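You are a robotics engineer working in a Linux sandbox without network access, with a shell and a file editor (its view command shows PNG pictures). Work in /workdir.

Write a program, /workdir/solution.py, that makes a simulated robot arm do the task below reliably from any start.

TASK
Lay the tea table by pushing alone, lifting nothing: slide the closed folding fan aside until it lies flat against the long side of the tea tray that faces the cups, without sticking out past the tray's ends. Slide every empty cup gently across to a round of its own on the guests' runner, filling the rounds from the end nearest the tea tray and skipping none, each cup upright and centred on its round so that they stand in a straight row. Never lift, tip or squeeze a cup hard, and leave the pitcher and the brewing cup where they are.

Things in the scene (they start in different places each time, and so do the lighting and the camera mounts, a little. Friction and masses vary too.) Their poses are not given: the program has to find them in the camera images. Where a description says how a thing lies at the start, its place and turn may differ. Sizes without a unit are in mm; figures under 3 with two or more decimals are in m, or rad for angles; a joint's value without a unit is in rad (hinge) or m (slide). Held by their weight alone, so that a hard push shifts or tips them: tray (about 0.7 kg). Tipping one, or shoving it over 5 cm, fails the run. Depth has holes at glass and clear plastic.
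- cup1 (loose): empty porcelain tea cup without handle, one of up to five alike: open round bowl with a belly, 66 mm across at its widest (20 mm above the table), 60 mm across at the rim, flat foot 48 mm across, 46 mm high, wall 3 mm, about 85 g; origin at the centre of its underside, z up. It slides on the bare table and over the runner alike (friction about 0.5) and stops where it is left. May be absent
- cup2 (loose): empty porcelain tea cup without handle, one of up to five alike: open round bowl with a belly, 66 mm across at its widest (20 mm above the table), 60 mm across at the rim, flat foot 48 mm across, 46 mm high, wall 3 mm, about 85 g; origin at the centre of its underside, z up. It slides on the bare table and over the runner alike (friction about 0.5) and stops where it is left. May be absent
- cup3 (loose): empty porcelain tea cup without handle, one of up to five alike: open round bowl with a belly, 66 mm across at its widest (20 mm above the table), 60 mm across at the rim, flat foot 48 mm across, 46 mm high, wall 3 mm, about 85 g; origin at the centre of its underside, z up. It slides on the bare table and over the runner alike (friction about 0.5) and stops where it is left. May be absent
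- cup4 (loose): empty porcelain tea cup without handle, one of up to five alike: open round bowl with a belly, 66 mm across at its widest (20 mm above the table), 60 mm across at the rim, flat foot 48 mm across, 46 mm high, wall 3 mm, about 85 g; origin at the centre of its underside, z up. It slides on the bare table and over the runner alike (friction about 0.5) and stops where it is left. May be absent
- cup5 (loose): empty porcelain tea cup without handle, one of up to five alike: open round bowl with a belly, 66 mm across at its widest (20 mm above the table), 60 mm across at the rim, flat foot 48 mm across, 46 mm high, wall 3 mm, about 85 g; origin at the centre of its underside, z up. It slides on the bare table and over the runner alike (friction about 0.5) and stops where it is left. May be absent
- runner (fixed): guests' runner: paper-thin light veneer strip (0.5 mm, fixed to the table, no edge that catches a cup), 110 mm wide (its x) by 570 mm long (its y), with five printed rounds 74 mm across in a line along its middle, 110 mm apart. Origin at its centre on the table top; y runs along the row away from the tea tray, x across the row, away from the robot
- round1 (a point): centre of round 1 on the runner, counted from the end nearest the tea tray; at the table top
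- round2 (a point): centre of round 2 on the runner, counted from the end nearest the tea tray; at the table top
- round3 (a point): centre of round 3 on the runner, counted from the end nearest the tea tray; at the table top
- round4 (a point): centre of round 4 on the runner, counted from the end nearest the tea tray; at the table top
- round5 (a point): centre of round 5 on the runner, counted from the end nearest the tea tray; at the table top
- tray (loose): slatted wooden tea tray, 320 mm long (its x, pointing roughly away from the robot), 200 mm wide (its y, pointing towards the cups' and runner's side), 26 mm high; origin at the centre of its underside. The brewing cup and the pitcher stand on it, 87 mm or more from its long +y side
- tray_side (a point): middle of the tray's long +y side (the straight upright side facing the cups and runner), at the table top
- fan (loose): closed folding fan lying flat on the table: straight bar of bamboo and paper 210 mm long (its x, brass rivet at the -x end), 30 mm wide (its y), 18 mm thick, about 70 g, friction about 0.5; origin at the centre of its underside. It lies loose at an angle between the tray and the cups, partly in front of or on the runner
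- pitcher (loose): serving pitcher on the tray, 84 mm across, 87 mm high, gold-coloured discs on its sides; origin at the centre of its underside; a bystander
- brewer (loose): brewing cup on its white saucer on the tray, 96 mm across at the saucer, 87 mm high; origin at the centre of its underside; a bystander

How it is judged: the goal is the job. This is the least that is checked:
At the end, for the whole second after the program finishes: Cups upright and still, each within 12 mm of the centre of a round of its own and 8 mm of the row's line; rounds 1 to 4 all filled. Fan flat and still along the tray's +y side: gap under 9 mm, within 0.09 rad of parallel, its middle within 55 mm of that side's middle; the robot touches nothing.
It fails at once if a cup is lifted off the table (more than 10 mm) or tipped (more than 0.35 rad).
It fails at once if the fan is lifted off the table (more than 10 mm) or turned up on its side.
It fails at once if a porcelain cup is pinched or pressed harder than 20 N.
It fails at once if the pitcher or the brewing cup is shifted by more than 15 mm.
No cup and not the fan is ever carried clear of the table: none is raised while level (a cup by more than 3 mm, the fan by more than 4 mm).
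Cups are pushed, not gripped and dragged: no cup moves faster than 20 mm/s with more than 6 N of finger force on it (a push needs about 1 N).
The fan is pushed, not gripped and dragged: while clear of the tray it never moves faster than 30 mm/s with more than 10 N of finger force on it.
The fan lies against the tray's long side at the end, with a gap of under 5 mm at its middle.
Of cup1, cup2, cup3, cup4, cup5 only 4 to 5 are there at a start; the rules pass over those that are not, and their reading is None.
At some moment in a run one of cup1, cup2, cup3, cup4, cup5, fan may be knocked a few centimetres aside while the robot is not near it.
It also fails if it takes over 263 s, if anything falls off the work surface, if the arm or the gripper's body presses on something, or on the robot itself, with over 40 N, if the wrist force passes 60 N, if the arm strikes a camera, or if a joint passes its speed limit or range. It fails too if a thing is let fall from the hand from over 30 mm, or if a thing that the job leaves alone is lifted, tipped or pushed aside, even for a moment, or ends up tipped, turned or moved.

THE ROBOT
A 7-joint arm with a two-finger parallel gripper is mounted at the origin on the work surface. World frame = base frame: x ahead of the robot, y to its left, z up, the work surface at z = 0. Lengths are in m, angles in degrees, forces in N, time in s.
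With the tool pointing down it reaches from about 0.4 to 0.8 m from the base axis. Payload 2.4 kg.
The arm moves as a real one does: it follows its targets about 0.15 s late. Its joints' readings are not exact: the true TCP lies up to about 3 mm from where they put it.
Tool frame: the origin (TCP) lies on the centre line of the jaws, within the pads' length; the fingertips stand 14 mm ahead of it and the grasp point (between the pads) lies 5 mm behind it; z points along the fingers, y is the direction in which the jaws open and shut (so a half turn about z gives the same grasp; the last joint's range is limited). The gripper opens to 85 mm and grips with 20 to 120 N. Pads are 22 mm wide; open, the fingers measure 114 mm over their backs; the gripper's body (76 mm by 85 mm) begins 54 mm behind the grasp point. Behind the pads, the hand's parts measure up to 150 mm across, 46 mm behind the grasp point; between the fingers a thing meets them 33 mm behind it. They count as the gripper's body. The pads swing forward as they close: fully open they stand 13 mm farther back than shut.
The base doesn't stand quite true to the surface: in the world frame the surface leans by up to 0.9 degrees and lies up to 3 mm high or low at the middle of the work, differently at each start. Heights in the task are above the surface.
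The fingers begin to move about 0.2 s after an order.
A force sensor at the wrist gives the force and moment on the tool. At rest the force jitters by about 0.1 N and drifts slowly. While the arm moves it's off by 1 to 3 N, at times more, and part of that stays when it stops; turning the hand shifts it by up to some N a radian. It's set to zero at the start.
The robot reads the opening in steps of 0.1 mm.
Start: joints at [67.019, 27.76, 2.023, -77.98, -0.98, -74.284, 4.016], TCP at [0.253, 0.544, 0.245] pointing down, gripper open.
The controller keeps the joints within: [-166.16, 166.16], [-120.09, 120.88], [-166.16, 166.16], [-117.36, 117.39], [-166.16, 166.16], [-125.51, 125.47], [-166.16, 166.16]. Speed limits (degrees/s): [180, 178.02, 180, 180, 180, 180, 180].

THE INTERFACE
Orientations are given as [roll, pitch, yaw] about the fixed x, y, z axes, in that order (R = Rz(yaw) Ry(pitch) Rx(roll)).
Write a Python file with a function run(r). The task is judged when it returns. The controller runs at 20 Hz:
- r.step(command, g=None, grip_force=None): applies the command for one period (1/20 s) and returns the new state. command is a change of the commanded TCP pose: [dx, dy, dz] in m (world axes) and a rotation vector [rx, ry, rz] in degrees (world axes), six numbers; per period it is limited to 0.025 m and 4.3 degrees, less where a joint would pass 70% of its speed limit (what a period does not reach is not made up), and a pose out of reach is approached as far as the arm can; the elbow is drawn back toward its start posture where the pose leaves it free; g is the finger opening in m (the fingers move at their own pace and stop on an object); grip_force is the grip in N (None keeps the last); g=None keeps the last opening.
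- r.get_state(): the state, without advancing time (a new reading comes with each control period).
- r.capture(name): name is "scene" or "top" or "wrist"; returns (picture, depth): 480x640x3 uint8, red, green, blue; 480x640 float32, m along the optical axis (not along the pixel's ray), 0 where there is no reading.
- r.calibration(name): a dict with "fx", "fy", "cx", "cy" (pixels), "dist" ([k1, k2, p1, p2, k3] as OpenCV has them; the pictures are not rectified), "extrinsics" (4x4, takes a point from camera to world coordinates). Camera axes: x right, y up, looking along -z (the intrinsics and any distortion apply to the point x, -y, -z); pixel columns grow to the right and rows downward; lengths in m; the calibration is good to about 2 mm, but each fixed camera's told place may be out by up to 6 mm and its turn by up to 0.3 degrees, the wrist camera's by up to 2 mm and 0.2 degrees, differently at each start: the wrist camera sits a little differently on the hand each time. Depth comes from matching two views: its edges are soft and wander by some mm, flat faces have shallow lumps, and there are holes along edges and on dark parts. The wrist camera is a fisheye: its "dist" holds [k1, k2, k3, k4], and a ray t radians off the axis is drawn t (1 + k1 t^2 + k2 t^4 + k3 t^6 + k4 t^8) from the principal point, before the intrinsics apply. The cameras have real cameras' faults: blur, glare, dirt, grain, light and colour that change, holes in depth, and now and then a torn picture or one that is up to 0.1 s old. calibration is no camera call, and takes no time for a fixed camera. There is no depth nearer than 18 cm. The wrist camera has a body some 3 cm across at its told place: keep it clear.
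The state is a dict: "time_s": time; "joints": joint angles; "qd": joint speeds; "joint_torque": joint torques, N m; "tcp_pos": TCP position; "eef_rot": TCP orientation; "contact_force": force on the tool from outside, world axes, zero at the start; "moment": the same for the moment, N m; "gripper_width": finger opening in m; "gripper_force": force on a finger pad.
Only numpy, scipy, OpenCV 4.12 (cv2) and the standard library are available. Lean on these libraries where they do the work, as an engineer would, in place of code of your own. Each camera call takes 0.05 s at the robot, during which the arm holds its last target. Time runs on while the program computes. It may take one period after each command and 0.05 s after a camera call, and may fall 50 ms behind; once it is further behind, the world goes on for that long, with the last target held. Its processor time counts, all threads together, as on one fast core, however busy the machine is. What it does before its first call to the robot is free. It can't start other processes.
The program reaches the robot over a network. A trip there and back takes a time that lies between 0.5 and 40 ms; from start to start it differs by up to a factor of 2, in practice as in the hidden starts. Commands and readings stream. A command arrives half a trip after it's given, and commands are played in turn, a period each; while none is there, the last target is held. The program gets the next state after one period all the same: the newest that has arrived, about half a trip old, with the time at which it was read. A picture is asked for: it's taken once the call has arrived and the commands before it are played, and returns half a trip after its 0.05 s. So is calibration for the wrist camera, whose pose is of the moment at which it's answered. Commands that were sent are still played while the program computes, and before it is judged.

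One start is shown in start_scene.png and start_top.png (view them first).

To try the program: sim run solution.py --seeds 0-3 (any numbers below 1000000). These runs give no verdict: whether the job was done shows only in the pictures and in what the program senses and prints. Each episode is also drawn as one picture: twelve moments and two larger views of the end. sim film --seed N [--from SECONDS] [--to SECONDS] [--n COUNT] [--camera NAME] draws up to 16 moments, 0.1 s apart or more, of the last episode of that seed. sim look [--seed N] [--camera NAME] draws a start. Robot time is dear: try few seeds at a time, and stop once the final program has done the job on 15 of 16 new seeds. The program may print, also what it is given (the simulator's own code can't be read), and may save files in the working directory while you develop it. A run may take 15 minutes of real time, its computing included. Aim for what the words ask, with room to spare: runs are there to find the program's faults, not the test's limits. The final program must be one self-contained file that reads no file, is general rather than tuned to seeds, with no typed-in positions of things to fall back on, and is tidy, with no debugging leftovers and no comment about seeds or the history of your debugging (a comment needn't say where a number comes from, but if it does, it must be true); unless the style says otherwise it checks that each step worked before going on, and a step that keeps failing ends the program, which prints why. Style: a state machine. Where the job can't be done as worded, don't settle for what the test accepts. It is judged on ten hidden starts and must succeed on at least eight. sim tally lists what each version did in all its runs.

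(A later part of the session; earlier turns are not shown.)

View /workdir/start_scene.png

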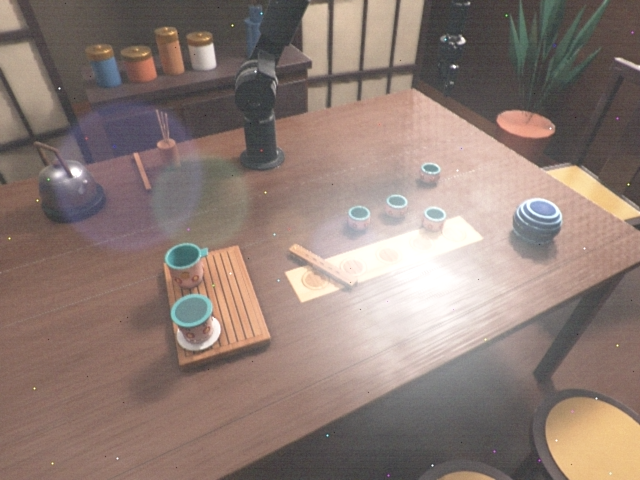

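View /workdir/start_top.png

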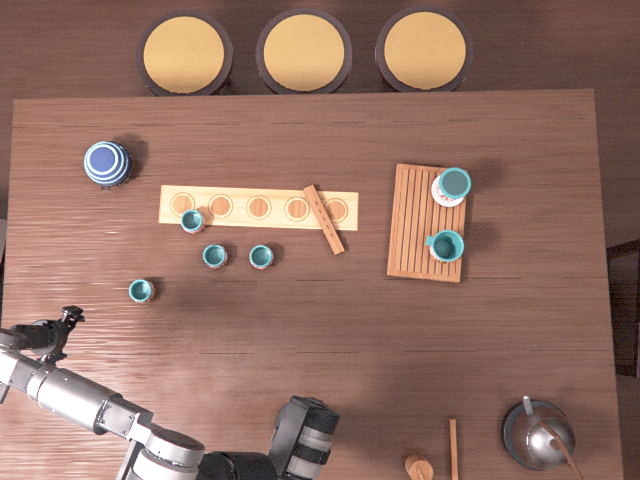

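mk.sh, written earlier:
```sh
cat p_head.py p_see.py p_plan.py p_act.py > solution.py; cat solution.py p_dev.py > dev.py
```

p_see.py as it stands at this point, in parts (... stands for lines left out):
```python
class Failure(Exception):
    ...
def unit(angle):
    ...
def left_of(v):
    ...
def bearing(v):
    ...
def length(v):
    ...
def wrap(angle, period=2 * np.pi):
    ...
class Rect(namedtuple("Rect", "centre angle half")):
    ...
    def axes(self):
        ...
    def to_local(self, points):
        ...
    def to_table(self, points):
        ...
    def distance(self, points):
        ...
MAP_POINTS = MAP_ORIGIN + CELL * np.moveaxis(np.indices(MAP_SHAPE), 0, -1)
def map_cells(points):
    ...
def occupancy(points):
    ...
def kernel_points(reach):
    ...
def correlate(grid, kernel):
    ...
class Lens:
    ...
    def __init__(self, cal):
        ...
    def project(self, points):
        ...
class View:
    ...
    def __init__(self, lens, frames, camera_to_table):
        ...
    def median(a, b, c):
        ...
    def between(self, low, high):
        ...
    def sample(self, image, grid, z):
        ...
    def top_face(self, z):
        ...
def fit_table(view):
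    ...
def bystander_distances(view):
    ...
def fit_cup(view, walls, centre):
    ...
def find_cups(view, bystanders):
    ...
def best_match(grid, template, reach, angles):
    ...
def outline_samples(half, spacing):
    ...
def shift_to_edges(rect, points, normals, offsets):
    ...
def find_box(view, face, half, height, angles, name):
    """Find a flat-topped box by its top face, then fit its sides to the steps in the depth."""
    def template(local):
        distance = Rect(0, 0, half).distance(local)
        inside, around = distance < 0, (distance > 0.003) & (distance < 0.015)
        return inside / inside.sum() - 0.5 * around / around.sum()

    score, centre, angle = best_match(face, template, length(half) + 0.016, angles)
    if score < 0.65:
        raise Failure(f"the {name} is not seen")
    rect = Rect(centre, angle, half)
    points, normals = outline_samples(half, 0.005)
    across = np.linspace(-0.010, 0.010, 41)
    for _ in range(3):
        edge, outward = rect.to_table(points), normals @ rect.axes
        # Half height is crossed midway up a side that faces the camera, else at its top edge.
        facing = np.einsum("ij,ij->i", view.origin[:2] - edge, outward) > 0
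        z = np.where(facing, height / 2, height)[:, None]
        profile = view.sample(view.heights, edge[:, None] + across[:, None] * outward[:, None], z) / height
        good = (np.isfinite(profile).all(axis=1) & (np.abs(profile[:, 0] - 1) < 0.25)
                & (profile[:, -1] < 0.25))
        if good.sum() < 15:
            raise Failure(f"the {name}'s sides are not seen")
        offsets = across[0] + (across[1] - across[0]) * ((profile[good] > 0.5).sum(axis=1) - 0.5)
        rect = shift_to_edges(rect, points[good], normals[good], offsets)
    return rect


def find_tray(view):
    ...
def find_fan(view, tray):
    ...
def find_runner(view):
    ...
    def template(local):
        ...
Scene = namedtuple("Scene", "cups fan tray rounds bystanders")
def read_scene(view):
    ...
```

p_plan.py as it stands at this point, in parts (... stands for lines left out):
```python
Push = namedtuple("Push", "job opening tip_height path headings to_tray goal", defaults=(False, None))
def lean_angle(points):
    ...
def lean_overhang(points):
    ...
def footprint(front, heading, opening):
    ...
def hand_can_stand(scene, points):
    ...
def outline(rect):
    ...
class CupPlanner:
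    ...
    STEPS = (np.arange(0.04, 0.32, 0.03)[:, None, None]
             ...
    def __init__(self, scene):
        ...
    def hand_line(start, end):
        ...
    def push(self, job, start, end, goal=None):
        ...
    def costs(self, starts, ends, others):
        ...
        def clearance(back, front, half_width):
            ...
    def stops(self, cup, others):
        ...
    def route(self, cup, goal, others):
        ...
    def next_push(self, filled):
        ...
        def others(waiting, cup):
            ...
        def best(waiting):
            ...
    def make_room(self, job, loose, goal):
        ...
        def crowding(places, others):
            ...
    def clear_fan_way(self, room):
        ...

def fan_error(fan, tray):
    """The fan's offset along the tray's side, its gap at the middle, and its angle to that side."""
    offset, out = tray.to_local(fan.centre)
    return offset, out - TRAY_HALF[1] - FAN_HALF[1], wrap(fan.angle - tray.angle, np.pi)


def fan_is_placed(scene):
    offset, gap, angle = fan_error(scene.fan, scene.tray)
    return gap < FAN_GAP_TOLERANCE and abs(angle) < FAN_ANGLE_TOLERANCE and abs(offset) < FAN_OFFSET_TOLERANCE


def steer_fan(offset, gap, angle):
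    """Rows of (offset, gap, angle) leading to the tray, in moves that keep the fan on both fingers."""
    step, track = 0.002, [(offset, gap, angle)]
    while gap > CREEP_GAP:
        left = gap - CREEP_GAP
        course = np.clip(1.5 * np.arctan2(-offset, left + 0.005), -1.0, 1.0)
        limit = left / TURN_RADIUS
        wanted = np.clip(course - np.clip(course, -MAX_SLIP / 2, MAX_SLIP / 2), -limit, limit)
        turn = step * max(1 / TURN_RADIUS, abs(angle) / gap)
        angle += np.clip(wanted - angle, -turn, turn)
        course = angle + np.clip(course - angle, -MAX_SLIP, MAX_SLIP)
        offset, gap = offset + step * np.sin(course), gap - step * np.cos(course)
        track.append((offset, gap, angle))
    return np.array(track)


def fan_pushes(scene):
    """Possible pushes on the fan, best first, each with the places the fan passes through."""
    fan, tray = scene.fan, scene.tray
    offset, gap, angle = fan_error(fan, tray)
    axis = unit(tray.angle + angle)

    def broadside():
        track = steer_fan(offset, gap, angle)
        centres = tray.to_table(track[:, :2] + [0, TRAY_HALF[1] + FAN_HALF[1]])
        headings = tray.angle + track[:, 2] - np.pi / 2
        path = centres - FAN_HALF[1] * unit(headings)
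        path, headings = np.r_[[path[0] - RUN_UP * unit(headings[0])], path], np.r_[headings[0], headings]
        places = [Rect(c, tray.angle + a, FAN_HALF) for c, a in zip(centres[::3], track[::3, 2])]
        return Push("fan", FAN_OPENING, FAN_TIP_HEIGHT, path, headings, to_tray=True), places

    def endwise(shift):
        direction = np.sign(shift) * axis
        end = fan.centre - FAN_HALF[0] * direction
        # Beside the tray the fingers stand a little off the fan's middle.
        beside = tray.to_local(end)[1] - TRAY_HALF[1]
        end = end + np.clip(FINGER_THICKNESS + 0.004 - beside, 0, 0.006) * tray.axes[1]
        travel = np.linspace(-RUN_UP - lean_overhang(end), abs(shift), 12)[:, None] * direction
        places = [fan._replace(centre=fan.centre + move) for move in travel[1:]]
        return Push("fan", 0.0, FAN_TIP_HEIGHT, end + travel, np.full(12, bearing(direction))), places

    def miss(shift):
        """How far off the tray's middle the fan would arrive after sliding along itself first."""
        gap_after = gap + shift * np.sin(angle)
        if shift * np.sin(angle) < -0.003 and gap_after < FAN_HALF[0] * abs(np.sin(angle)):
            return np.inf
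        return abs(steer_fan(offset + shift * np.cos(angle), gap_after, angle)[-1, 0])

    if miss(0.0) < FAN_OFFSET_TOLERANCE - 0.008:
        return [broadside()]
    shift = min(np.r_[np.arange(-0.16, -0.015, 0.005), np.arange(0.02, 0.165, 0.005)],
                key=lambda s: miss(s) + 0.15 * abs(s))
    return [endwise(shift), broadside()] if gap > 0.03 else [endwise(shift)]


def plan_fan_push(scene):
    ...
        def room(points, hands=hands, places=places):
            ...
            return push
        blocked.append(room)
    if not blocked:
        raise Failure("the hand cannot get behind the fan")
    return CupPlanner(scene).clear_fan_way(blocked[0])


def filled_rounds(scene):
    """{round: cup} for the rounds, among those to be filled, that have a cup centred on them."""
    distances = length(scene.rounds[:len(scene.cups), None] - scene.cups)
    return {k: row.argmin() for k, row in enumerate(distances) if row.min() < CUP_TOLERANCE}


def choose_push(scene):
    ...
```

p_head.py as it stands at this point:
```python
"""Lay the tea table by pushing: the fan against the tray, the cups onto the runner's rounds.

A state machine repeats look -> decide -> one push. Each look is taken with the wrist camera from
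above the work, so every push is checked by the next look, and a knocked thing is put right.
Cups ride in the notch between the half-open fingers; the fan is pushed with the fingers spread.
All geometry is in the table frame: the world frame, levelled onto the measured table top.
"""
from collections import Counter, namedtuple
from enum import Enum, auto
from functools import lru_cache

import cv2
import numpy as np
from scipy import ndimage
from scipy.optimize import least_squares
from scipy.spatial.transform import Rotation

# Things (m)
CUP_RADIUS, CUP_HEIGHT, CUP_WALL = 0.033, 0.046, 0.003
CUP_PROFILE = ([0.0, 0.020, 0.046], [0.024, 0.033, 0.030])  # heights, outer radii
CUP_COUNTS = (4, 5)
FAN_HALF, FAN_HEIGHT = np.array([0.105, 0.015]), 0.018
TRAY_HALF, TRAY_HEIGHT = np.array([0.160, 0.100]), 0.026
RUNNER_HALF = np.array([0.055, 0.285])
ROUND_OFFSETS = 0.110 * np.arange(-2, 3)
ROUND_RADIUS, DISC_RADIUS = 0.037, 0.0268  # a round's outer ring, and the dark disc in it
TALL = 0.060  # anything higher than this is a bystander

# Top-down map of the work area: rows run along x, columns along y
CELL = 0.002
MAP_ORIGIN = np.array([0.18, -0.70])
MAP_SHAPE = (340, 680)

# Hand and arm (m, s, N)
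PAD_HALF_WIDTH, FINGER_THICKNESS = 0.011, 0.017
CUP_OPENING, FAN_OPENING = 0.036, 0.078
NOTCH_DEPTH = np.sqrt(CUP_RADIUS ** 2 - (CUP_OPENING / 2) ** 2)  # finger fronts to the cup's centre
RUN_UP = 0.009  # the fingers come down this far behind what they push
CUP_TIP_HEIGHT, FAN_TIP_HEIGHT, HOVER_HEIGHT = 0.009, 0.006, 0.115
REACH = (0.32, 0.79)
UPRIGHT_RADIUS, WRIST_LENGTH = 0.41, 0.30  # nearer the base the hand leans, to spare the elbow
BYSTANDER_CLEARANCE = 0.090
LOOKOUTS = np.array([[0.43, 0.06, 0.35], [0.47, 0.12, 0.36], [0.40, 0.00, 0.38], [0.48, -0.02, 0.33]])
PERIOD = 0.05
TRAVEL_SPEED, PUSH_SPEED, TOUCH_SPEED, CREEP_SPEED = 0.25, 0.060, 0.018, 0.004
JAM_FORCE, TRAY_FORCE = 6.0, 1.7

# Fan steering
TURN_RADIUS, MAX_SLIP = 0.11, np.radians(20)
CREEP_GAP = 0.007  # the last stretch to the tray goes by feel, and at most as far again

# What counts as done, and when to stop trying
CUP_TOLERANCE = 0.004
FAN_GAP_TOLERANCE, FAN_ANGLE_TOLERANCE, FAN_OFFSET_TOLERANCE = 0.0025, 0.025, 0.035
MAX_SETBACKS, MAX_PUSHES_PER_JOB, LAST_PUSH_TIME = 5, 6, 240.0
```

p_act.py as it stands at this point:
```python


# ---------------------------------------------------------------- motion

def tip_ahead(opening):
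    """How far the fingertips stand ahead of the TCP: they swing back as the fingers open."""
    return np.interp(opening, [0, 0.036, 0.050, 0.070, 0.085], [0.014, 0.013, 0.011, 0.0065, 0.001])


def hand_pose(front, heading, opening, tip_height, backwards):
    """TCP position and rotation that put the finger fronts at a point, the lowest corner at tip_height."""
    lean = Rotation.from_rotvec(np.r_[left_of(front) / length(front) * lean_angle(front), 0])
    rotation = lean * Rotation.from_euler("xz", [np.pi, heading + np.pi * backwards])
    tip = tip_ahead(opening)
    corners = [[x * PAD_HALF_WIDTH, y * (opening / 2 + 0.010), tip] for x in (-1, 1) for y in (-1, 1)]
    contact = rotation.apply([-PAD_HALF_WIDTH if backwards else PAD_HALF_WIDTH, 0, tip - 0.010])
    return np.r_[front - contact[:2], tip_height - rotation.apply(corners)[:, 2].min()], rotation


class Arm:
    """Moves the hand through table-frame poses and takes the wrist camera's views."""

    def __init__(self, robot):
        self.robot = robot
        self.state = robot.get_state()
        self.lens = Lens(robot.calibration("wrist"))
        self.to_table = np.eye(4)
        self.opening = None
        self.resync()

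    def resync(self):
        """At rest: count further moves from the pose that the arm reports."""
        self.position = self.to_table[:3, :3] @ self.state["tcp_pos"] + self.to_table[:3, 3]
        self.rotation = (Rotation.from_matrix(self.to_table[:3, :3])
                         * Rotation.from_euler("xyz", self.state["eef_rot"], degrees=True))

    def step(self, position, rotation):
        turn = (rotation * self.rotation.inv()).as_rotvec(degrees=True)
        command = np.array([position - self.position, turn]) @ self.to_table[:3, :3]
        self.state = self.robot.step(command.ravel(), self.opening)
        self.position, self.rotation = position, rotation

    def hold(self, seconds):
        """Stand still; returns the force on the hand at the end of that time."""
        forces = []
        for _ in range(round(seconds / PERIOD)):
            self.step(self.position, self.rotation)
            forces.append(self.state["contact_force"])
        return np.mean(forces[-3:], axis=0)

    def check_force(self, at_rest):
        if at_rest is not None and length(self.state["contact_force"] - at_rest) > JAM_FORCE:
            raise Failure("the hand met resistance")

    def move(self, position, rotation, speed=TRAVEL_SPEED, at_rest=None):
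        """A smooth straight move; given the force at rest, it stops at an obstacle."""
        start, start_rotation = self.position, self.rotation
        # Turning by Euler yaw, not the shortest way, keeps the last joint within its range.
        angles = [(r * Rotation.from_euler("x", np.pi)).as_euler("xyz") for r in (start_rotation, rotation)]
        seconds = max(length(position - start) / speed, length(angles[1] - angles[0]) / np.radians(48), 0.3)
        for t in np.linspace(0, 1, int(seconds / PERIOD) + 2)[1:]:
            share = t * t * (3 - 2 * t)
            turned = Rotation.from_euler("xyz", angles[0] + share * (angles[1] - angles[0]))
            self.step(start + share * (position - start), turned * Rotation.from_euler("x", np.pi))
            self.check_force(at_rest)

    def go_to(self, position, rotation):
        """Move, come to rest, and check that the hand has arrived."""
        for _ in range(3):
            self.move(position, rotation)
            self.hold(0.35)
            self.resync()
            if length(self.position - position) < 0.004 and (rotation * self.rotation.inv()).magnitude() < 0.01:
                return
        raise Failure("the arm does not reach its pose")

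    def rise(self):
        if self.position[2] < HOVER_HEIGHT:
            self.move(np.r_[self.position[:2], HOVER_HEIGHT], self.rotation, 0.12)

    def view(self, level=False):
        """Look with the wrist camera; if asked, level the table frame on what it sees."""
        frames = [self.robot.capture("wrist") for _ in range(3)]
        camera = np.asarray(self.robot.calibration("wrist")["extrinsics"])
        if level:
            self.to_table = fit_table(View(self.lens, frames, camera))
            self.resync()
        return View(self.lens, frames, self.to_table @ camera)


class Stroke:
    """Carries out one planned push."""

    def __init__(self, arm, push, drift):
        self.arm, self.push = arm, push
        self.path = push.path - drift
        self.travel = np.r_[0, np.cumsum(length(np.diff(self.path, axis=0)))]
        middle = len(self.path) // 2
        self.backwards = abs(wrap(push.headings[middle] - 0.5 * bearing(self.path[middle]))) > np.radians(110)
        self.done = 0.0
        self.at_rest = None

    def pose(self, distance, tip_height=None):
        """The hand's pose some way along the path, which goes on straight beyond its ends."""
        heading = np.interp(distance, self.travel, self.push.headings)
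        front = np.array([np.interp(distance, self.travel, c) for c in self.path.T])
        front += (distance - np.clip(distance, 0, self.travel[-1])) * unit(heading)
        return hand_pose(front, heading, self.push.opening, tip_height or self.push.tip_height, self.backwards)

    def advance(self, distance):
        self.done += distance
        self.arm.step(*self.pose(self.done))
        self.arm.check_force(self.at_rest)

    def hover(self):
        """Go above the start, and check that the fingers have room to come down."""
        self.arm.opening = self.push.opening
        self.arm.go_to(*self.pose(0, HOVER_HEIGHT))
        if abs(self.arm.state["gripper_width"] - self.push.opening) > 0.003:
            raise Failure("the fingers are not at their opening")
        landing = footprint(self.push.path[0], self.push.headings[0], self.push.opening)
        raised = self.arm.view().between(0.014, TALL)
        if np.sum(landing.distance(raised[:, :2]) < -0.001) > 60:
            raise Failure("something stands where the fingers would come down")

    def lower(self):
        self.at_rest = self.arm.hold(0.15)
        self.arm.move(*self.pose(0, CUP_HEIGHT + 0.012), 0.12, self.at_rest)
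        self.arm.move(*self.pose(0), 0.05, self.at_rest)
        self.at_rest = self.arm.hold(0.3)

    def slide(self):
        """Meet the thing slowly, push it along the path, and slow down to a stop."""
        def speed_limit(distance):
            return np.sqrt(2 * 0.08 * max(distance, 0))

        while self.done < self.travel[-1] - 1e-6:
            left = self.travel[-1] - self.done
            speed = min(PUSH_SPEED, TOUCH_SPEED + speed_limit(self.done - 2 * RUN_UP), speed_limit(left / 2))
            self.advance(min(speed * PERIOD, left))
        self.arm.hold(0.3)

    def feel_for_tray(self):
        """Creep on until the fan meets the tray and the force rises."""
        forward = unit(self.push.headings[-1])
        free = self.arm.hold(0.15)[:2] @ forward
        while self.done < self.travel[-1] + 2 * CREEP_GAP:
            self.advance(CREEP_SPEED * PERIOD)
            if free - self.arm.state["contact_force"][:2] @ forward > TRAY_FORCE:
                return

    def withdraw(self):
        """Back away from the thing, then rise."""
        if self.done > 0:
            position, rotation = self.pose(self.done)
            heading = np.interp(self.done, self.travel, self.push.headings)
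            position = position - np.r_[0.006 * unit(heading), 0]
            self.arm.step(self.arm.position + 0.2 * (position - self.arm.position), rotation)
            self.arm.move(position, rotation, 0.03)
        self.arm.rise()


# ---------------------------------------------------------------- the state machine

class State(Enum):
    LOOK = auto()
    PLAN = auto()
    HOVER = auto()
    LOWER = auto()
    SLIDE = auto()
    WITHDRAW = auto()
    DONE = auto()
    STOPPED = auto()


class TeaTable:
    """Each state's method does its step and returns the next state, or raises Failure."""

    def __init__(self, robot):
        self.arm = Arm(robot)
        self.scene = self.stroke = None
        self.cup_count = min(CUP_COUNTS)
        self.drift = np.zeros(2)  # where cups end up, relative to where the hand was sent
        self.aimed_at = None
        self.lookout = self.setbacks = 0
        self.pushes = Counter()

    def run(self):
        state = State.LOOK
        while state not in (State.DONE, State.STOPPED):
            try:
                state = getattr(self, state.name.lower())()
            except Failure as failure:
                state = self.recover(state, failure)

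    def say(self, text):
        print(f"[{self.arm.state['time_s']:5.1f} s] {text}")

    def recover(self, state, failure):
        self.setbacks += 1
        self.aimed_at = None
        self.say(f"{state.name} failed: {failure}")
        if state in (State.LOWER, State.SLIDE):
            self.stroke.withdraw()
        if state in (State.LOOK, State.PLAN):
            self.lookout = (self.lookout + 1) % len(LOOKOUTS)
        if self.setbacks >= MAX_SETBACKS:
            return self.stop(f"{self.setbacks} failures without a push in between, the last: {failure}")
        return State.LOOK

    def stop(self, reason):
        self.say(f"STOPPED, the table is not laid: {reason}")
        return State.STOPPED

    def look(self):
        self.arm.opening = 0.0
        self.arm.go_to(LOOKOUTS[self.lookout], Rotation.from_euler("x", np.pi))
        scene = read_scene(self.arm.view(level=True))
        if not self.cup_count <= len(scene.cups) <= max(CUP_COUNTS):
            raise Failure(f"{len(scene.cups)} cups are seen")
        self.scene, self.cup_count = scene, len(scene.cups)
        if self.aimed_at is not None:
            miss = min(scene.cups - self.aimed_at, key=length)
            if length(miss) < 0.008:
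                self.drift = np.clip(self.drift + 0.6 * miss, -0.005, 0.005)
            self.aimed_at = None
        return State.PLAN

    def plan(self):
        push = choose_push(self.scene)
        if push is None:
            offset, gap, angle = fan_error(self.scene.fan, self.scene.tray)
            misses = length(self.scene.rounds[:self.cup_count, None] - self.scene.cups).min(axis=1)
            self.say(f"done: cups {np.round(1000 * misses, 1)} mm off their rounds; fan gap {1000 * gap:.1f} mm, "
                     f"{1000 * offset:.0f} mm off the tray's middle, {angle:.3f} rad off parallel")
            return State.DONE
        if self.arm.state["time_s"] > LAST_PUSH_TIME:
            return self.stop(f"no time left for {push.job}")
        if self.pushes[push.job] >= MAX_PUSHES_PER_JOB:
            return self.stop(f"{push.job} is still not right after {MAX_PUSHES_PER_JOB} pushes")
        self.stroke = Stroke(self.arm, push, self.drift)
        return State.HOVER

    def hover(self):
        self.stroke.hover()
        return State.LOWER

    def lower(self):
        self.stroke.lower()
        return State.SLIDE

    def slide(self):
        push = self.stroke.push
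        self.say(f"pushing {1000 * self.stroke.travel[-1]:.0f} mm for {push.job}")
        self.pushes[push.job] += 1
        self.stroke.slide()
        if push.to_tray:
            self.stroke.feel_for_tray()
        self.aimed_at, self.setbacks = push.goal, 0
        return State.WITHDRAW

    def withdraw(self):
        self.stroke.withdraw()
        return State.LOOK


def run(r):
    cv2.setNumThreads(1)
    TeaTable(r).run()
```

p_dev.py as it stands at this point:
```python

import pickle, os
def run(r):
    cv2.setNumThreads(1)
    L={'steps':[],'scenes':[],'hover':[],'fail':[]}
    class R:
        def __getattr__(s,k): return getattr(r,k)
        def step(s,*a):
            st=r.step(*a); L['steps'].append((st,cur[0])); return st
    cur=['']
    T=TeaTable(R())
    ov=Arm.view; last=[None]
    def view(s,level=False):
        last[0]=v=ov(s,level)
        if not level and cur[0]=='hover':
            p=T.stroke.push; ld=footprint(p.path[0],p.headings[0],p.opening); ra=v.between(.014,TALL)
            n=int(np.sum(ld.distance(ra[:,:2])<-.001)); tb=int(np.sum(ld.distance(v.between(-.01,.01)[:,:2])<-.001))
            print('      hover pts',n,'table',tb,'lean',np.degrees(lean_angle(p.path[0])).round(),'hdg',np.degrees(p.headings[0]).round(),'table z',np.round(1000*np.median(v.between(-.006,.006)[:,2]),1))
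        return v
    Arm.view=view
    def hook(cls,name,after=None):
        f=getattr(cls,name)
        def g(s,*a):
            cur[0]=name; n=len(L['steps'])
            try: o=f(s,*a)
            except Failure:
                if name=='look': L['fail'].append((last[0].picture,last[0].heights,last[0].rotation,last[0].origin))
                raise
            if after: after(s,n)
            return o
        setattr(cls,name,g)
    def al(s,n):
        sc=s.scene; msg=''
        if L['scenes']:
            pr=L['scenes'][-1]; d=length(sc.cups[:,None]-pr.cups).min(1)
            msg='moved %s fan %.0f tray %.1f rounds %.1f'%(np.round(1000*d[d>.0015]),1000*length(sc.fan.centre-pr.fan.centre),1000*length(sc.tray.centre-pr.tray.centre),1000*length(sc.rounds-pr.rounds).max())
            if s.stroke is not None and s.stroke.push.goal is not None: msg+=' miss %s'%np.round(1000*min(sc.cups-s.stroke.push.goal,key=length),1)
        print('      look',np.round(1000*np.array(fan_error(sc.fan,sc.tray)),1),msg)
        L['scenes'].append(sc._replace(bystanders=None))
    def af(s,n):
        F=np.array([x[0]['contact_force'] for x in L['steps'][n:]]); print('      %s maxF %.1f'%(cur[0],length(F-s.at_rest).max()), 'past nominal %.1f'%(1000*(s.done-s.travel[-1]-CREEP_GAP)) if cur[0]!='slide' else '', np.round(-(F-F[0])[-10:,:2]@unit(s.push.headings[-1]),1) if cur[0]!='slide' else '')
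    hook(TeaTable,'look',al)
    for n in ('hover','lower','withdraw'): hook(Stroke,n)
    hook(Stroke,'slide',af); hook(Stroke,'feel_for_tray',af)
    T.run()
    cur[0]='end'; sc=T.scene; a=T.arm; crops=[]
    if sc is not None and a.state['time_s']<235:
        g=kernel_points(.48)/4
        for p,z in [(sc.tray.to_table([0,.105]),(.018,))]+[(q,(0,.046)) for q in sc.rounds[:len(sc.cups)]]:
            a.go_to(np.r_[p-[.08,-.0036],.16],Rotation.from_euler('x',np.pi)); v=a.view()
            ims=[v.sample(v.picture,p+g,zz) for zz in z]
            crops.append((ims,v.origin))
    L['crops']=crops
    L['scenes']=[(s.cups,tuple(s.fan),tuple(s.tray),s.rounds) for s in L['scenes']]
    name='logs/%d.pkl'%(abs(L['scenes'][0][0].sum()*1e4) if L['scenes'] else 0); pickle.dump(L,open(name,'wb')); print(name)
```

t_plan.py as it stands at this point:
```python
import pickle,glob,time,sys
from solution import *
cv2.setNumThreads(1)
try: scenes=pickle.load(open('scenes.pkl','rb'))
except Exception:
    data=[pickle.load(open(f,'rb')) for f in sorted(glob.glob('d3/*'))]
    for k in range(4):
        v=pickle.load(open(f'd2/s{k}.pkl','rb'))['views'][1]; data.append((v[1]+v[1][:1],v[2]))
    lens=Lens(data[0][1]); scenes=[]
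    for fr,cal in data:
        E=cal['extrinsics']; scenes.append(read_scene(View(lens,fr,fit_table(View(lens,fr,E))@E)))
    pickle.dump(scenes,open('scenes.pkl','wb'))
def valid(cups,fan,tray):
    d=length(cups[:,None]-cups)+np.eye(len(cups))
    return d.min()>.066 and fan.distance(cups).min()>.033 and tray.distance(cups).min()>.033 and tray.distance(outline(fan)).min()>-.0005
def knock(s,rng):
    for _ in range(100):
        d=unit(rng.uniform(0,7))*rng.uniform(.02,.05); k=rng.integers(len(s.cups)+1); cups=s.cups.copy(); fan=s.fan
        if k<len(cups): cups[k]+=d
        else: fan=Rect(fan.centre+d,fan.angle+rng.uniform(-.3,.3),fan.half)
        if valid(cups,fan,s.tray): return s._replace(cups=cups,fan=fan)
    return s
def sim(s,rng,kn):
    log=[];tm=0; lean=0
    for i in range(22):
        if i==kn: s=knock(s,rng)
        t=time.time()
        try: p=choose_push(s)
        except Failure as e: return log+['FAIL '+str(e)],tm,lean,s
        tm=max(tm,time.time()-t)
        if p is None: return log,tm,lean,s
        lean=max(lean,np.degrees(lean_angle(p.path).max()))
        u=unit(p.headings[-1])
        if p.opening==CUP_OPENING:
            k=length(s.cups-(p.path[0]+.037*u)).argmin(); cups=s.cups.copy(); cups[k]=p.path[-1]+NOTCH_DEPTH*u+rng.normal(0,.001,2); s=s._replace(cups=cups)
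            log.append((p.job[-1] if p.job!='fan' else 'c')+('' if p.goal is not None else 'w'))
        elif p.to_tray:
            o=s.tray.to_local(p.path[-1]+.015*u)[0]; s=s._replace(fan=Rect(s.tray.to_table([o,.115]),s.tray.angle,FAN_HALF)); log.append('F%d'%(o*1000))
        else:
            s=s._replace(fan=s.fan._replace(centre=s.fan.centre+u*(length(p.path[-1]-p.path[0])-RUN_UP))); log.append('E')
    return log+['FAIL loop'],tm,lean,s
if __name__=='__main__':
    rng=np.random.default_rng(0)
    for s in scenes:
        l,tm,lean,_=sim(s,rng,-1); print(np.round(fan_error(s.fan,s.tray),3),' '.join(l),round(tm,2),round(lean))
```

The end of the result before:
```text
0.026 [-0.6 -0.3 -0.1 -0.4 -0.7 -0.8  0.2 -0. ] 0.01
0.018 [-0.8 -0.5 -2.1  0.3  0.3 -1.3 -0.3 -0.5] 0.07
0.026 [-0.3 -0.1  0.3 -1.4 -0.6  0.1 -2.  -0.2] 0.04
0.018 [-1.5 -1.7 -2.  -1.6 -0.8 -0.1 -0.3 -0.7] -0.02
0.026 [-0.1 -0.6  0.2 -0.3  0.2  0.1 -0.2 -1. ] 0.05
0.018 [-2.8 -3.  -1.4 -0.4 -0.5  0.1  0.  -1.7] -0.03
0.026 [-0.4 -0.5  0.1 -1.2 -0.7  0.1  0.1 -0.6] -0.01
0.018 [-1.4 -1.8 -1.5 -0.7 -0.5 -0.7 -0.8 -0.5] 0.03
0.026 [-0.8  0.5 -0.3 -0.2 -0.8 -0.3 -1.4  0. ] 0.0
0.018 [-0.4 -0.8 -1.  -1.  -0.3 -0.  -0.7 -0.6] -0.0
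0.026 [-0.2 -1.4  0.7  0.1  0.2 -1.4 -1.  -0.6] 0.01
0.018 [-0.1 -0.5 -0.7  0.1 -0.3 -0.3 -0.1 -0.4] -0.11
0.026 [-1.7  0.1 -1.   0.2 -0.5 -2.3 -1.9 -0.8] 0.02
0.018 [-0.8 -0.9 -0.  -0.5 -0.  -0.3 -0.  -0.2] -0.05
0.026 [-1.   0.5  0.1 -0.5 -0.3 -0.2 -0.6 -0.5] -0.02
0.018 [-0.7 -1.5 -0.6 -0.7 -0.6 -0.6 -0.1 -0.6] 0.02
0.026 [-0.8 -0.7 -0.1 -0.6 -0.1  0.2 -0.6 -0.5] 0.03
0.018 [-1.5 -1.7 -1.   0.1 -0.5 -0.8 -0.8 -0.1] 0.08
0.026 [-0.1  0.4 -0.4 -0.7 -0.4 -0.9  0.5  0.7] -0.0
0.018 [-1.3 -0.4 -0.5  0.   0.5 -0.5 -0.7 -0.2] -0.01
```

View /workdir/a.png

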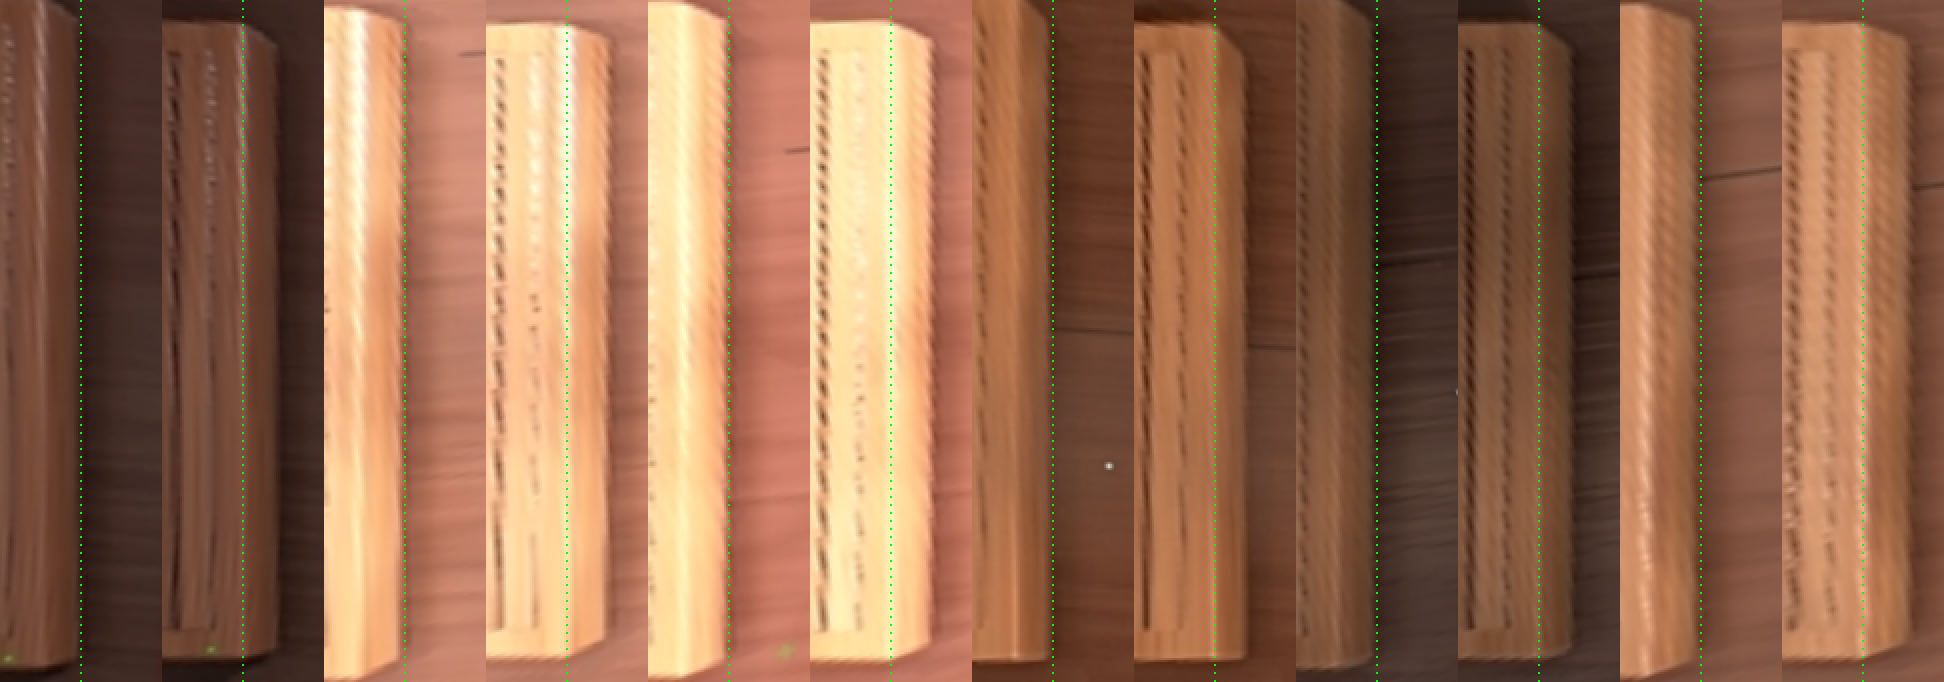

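```bash
cd /workdir; cat > ed.py <<'E'
def sub(f,a,b):
    s=open(f).read(); assert s.count(a)==1,(f,a,s.count(a)); open(f,'w').write(s.replace(a,b))
E
python3 - <<'E'
from ed import sub
sub('p_see.py','''    """Find a flat-topped box by its top face, then fit its sides to the steps in the depth."""''','''    """Find a flat-topped box by its top face."""''')
sub('p_see.py','''    rect = Rect(centre, angle, half)
    points, normals = outline_samples(half, 0.005)
''','''    return fit_box(view, Rect(centre, angle, half), height, name)


def fit_box(view, rect, height, name):
    """Fit the sides of a roughly known box to the steps in the depth."""
    points, normals = outline_samples(rect.half, 0.005)
''')
sub('p_plan.py','''def fan_is_placed(scene):
    offset, gap, angle = fan_error(scene.fan, scene.tray)
    return gap < FAN_GAP_TOLERANCE and abs(angle) < FAN_ANGLE_TOLERANCE and abs(offset) < FAN_OFFSET_TOLERANCE
''','''def fan_is_within(scene, tolerances):
    offset, gap, angle = fan_error(scene.fan, scene.tray)
    return (np.array([abs(offset), gap, abs(angle)]) < tolerances).all()
''')
sub('p_plan.py','''    step, track = 0.002, [(offset, gap, angle)]
''','''    if gap <= CREEP_GAP:
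        return np.array([(offset, CREEP_GAP, 0.0)])
    step, track = 0.002, [(offset, gap, angle)]
''')
sub('p_plan.py',"abs(angle) / gap)","abs(angle) / max(left, 5 * step))")
sub('p_plan.py',"miss(0.0) < FAN_OFFSET_TOLERANCE - 0.008","miss(0.0) < FAN_PLACED[0] - 0.008")
s=open('p_plan.py').read()
s=s[:s.index("def filled_rounds")]+'''def plan_cup_push(scene):
    """The next push on a cup, or None when each one is centred on its round."""
    distances = length(scene.rounds[:len(scene.cups), None] - scene.cups)
    filled = {k: row.argmin() for k, row in enumerate(distances) if row.min() < CUP_TOLERANCE}
    return CupPlanner(scene).next_push(filled) if len(filled) < len(scene.cups) else None
'''
open('p_plan.py','w').write(s)
sub('p_head.py','''CUP_TOLERANCE = 0.004
FAN_GAP_TOLERANCE, FAN_ANGLE_TOLERANCE, FAN_OFFSET_TOLERANCE = 0.0025, 0.025, 0.035
''','''CUP_TOLERANCE = 0.0033
FAN_PLACED = (0.035, 0.002, 0.025)  # offset along the tray, gap and angle, as seen from right above
FAN_NEARLY_PLACED = (0.045, 0.012, 0.10)  # the same from a lookout: worth a closer look
''')
sub('p_head.py',"HOVER_HEIGHT = 0.009, 0.006, 0.115","HOVER_HEIGHT, INSPECT_HEIGHT = 0.009, 0.006, 0.115, 0.17")
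sub('p_head.py',"REACH = ","CAMERA_AHEAD = 0.080\nREACH = ")
sub('p_act.py','''    def hover(self):
        """Go above the start, and check that the fingers have room to come down."""''','''    def hover(self, scene):
        """Go above the start; check that the fingers have room and that the scene is still as planned."""''')
sub('p_act.py','''        raised = self.arm.view().between(0.014, TALL)
        if np.sum(landing.distance(raised[:, :2]) < -0.001) > 60:
            raise Failure("something stands where the fingers would come down")
''','''        raised = self.arm.view().between(0.014, TALL)[:, :2]
        if np.sum(landing.distance(raised) < -0.001) > 30:
            raise Failure("something stands where the fingers would come down")
        nearby = raised[landing.distance(raised) < 0.10]
        if np.sum(distance_to_things(scene, nearby) > 0.012) > 250:
            raise Failure("something has moved since the last look")
''')
open('p_see.py','a').write('''

def distance_to_things(scene, points):
    return np.min([length(points[:, None] - scene.cups).min(axis=1) - CUP_RADIUS, scene.fan.distance(points),
                   scene.tray.distance(points), scene.bystanders[map_cells(points)] - 0.030], axis=0)
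''')
sub('p_act.py',"self.stroke.hover()","self.stroke.hover(self.scene)")
sub('p_act.py',"    PLAN = auto()\n","    DECIDE = auto()\n    INSPECT_FAN = auto()\n    PLAN_FAN = auto()\n    PLAN_CUPS = auto()\n")
sub('p_act.py',"if state in (State.LOOK, State.PLAN):","if state in (State.LOOK, State.PLAN_FAN, State.PLAN_CUPS):")
sub('p_act.py',"        self.aimed_at = None\n        self.lookout =","        self.aimed_at = None  # the round that the last push was meant to fill\n        self.placed_fan = self.fan_reading = None  # once confirmed: seen from the lookout, and from above\n        self.lookout =")
s=open('p_act.py').read()
a=s.index("        return State.PLAN\n"); b=s.index("    def hover(self):\n        self.stroke")
s=s[:a]+'''        return State.DECIDE

    def decide(self):
        fan, placed = self.scene.fan, self.placed_fan
        if (placed is not None and length(fan.centre - placed.centre) < 0.003
                and abs(wrap(fan.angle - placed.angle, np.pi)) < 0.025):
            return State.PLAN_CUPS
        self.placed_fan = None
        if self.arm.state["time_s"] > LAST_PUSH_TIME:
            return self.stop("no time left for the fan")
        return State.INSPECT_FAN if fan_is_within(self.scene, FAN_NEARLY_PLACED) else State.PLAN_FAN

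    def inspect_fan(self):
        """Measure the fan against the tray from right above it."""
        fan, tray = self.scene.fan, self.scene.tray
        above = tray.to_table([0, TRAY_HALF[1] + FAN_HALF[1] + CAMERA_AHEAD])
        self.arm.go_to(np.r_[above, INSPECT_HEIGHT], Rotation.from_euler("xz", [np.pi, tray.angle - np.pi / 2]))
        view = self.arm.view()
        self.scene = self.scene._replace(fan=fit_box(view, fan, FAN_HEIGHT, "fan"),
                                         tray=fit_box(view, tray, TRAY_HEIGHT, "tray"))
        if not fan_is_within(self.scene, FAN_PLACED):
            return State.PLAN_FAN
        self.placed_fan, self.fan_reading = fan, fan_error(self.scene.fan, self.scene.tray)
        return State.LOOK

    def plan_fan(self):
        return self.begin(plan_fan_push(self.scene))

    def plan_cups(self):
        push = plan_cup_push(self.scene)
        if push is not None:
            return self.begin(push)
        offset, gap, angle = self.fan_reading
        misses = length(self.scene.rounds[:self.cup_count, None] - self.scene.cups).min(axis=1)
        self.say(f"done: cups {np.round(1000 * misses, 1)} mm off their rounds; fan gap {1000 * gap:.1f} mm, "
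                 f"{1000 * offset:.0f} mm off the tray's middle, {angle:.3f} rad off parallel")
        return State.DONE

    def begin(self, push):
        if self.arm.state["time_s"] > LAST_PUSH_TIME:
            return self.stop(f"no time left for {push.job}")
        if self.pushes[push.job] >= MAX_PUSHES_PER_JOB:
            return self.stop(f"{push.job} is still not right after {MAX_PUSHES_PER_JOB} pushes")
        self.stroke = Stroke(self.arm, push, self.drift)
        return State.HOVER

'''+s[b:]
open('p_act.py','w').write(s)
sub('p_dev.py',"'table',tb,","'unexpl',int(np.sum(distance_to_things(T.scene,ra[ld.distance(ra[:,:2])<.1,:2])>.012)),")
sub('p_dev.py',"    hook(TeaTable,'look',al)\n","    hook(TeaTable,'look',al); hook(TeaTable,'inspect_fan',lambda s,n: print('      inspect',np.round(1000*np.array(fan_error(s.scene.fan,s.scene.tray)),1)))\n")
sub('t_plan.py',"p=choose_push(s)","p=plan_cup_push(s) if fan_is_within(s,FAN_PLACED) else plan_fan_push(s)")
E
sh mk.sh; rm logs/*
cat > t_mc.py <<'E'
from t_plan import *
rng=np.random.default_rng(int(sys.argv[1])); N=0;bad=[];cnt=Counter();mx=0;ml=0
for it in range(int(sys.argv[2])):
    s=scenes[it%20]
    if it%3:
        mid=s.rounds[2]; uy=(s.rounds[4]-s.rounds[0])/.44; ux=-left_of(uy); cups=[]
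        n=rng.choice([4,5])
        while len(cups)<n:
            c=mid+ux*rng.uniform(-.27,.06)+uy*rng.uniform(-.14,.38)
            if length(c)>.405 and c[0]>.30 and length(c)<.73 and s.fan.distance(c)>.045 and all(length(c-o)>.074 for o in cups) and s.bystanders[map_cells(c)]>.12: cups.append(c)
        s=s._replace(cups=np.array(cups))
    l,tm,lean,e=sim(s,rng,rng.integers(0,8)); cnt[len(l)]+=1; mx=max(mx,tm); ml=max(ml,lean)
    if l[-1].startswith('FAIL') or len(l)>12: print(it,' '.join(l)); bad.append((s,e))
print(sorted(cnt.items()),mx,ml); pickle.dump(bad,open('bad%s.pkl'%sys.argv[1],'wb'))
E
(OMP_NUM_THREADS=1 OPENBLAS_NUM_THREADS=1 python3 t_mc.py 0 900 > mc0.txt &) ; sim run dev.py --seeds 12-15; cat mc0.txt
```

```text
seed 12: ran (52.28 s, 4.03 s of it while the program computed)
  peaks (forces smoothed over 0.04 s; joint_speed as a share of its limit): {'wrist_N': 4.01, 'joint_speed': 0.43}
  printed:
          look [ 23.1 130.2 252.9] 
          hover pts 0 unexpl 0 lean 0.0 hdg -81.0 table z -0.4
    [  7.9 s] pushing 134 mm for fan
          slide maxF 1.0  
          feel_for_tray maxF 3.5 past nominal -0.6 [-0.  -0.  -0.   0.1  0.2  0.3  0.4  0.4  1.4  2.3]
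          look [ 1.6 -2.4 10.3] moved [74.] fan 134 tray 0.6 rounds 0.3
    [ 20.5 s] INSPECT_FAN failed: the fan's sides are not seen
          look [ 1.4 -2.1 16.9] moved [] fan 0 tray 0.4 rounds 0.2
    [ 26.2 s] INSPECT_FAN failed: the fan's sides are not seen
          look [ 1.9 -1.9 12.8] moved [] fan 0 tray 0.2 rounds 0.1
    [ 31.7 s] INSPECT_FAN failed: the fan's sides are not seen
          look [ 1.3 -2.1 14.8] moved [] fan 0 tray 0.3 rounds 0.0
    [ 37.3 s] INSPECT_FAN failed: the fan's sides are not seen
          look [ 1.8 -2.5 13.8] moved [] fan 0 tray 0.3 rounds 0.1
    [ 43.0 s] INSPECT_FAN failed: the fan's sides are not seen
    [ 43.0 s] STOPPED, the table is not laid: 5 failures without a push in between, the last: the fan's sides are not seen
    logs/35386.pkl
seed 13: ran (68.41 s, 5.27 s of it while the program computed)
  peaks (forces smoothed over 0.04 s; joint_speed as a share of its limit): {'wrist_N': 3.15, 'joint_speed': 0.4}
  printed:
          look [-33.4 389.  422.1] 
          hover pts 0 unexpl 0 lean 0.0 hdg 10.0 table z -0.7
    [  6.9 s] pushing 139 mm for fan
          slide maxF 0.9  
          look [-34.  389.2 422.4] moved [130.] fan 0 tray 0.1 rounds 0.3
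          hover pts 0 unexpl 0 lean 0.0 hdg -73.0 table z -0.4
    [ 18.6 s] pushing 393 mm for fan
          slide maxF 1.6  
          feel_for_tray maxF 2.1 past nominal -1.4 [-0.1  0.1 -0.1 -0.4 -0.4 -0.2  0.4  0.8  1.5  2.1]
          look [ 0.5 -2.4 19.6] moved [] fan 392 tray 1.0 rounds 0.4
    [ 35.3 s] INSPECT_FAN failed: the fan's sides are not seen
          look [ 1.  -2.3 11. ] moved [] fan 1 tray 0.4 rounds 0.1
    [ 41.1 s] INSPECT_FAN failed: the fan's sides are not seen
          look [ 1.4 -2.6 12.7] moved [] fan 0 tray 0.2 rounds 0.1
    [ 47.0 s] INSPECT_FAN failed: the fan's sides are not seen
          look [ 1.7 -2.4 13.2] moved [64.] fan 0 tray 0.3 rounds 0.1
    [ 53.0 s] INSPECT_FAN failed: the fan's sides are not seen
          look [ 0.6 -3.1 15.1] moved [] fan 1 tray 0.7 rounds 0.0
    [ 59.0 s] INSPECT_FAN failed: the tray's sides are not seen
    [ 59.0 s] STOPPED, the table is not laid: 5 failures without a push in between, the last: the tray's sides are not seen
    logs/36856.pkl
seed 14: ran (50.27 s, 4.16 s of it while the program computed)
  peaks (forces smoothed over 0.04 s; joint_speed as a share of its limit): {'wrist_N': 3.99, 'joint_speed': 0.4}
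  printed:
          look [56.  88.5 45. ] 
          hover pts 0 unexpl 0 lean 0.0 hdg -85.0 table z -0.8
    [  7.7 s] pushing 105 mm for fan
          slide maxF 1.2  
          feel_for_tray maxF 3.4 past nominal -1.0 [-0.1 -0.1 -0.1 -0.1 -0.  -0.1  0.4  1.1  1.5  2. ]
          look [10.6 -1.9 11.6] moved [] fan 101 tray 0.9 rounds 0.5
    [ 19.4 s] INSPECT_FAN failed: the fan's sides are not seen
          look [11.  -1.8 14. ] moved [] fan 0 tray 0.1 rounds 0.3
    [ 24.9 s] INSPECT_FAN failed: the fan's sides are not seen
          look [11.1 -1.8 13.4] moved [] fan 0 tray 0.1 rounds 0.1
    [ 30.2 s] INSPECT_FAN failed: the fan's sides are not seen
          look [10.8 -1.7  8.8] moved [] fan 1 tray 0.1 rounds 0.0
    [ 35.7 s] INSPECT_FAN failed: the fan's sides are not seen
          look [10.4 -1.8 14.7] moved [] fan 0 tray 0.3 rounds 0.1
    [ 41.2 s] INSPECT_FAN failed: the tray's sides are not seen
    [ 41.2 s] STOPPED, the table is not laid: 5 failures without a push in between, the last: the tray's sides are not seen
    logs/35904.pkl
seed 15: ran (53.95 s, 4.24 s of it while the program computed)
  peaks (forces smoothed over 0.04 s; joint_speed as a share of its limit): {'wrist_N': 2.47, 'joint_speed': 0.4}
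  printed:
          look [-17.8 297.4 574.3] 
          hover pts 0 unexpl 0 lean 0.0 hdg -60.0 table z 0.8
    [  7.3 s] pushing 300 mm for fan
          slide maxF 1.4  
          feel_for_tray maxF 2.5 past nominal -2.0 [-0.  -0.1  0.1  0.1  0.2  0.1  0.3  1.2  1.1  1.7]
          look [-0.4 -1.8 21. ] moved [] fan 299 tray 0.8 rounds 0.3
    [ 22.2 s] INSPECT_FAN failed: the fan's sides are not seen
          look [ 0.2 -1.7 12.7] moved [] fan 1 tray 0.4 rounds 0.2
    [ 27.7 s] INSPECT_FAN failed: the fan's sides are not seen
          look [-0.3 -1.7 14.6] moved [] fan 1 tray 0.2 rounds 0.0
    [ 33.4 s] INSPECT_FAN failed: the fan's sides are not seen
          look [ 0.1 -1.4 22.2] moved [74.] fan 0 tray 0.3 rounds 0.4
    [ 38.9 s] INSPECT_FAN failed: the fan's sides are not seen
          look [-0.5 -1.2 21.7] moved [] fan 0 tray 0.4 rounds 0.0
    [ 44.6 s] INSPECT_FAN failed: the fan's sides are not seen
    [ 44.6 s] STOPPED, the table is not laid: 5 failures without a push in between, the last: the fan's sides are not seen
    logs/36650.pkl
seed 12 drawn, picture: /workdir/pics/film_36_12.png
seed 13 drawn, picture: /workdir/pics/film_36_13.png
seed 14 drawn, picture: /workdir/pics/film_36_14.png
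seed 15 drawn, picture: /workdir/pics/film_36_15.png
4 run
7 F0 1 2w 2 3w 3 4 FAIL no cup has a free way to round 2
28 F6 1 2 3 4w 3w FAIL no cup has a free way to round 3
29 cw FAIL no cup has a free way to fan
69 F0 1 2 3 4w 4 5 FAIL no cup has a free way to round 4
76 F0 1w 1 2w 2 3 FAIL no cup has a free way to round 4
80 cw cw F0 1 2 3 4 FAIL no cup has a free way to round 3
144 F0 1 2 3 FAIL no cup has a free way to round 4
168 F6 1 2 3 4 5 FAIL no cup has a free way to round 3
187 cw cw cw FAIL no cup has a free way to fan
240 F0 1w 1 2 1w FAIL no cup has a free way to round 1
259 F0 1 2 3 4 FAIL no cup has a free way to round 4
372 FAIL no cup has a free way to fan
383 E F0 1 2 3 FAIL no cup has a free way to round 2
444 F0 1w 1 2 3 FAIL no cup has a free way to round 4
485 cw F0 1 2 3 FAIL no cup has a free way to round 3
505 cw FAIL no cup has a free way to fan
563 E F0 1 2 FAIL no cup has a free way to round 3
592 F0 1 2w 2 FAIL no cup has a free way to round 3
605 cw cw cw cw cw cw F0 1 2 3w 3 4 5
626 F0 1 2w 2 FAIL no cup has a free way to round 3
684 F0 1w 1 2 3w 3 FAIL no cup has a free way to round 4
707 cw cw FAIL no cup has a free way to fan
710 F0 1w 1 2 3w 3 FAIL no cup has a free way to round 3
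766 FAIL no cup has a free way to fan
784 F0 1w 1 2 3 FAIL no cup has a free way to round 4
803 E F0 1 2 3 4 FAIL no cup has a free way to round 1
813 F0 1 2 FAIL no cup has a free way to round 3
853 F0 1 2 3 FAIL no cup has a free way to round 4
862 F0 1 2 FAIL no cup has a free way to round 3
879 F0 1 FAIL the hand cannot get behind the fan
[(1, 2), (2, 2), (3, 2), (4, 3), (5, 156), (6, 284), (7, 255), (8, 142), (9, 45), (10, 6), (11, 1), (12, 1), (13, 1)] 0.18738484382629395 16.708647308801982
```

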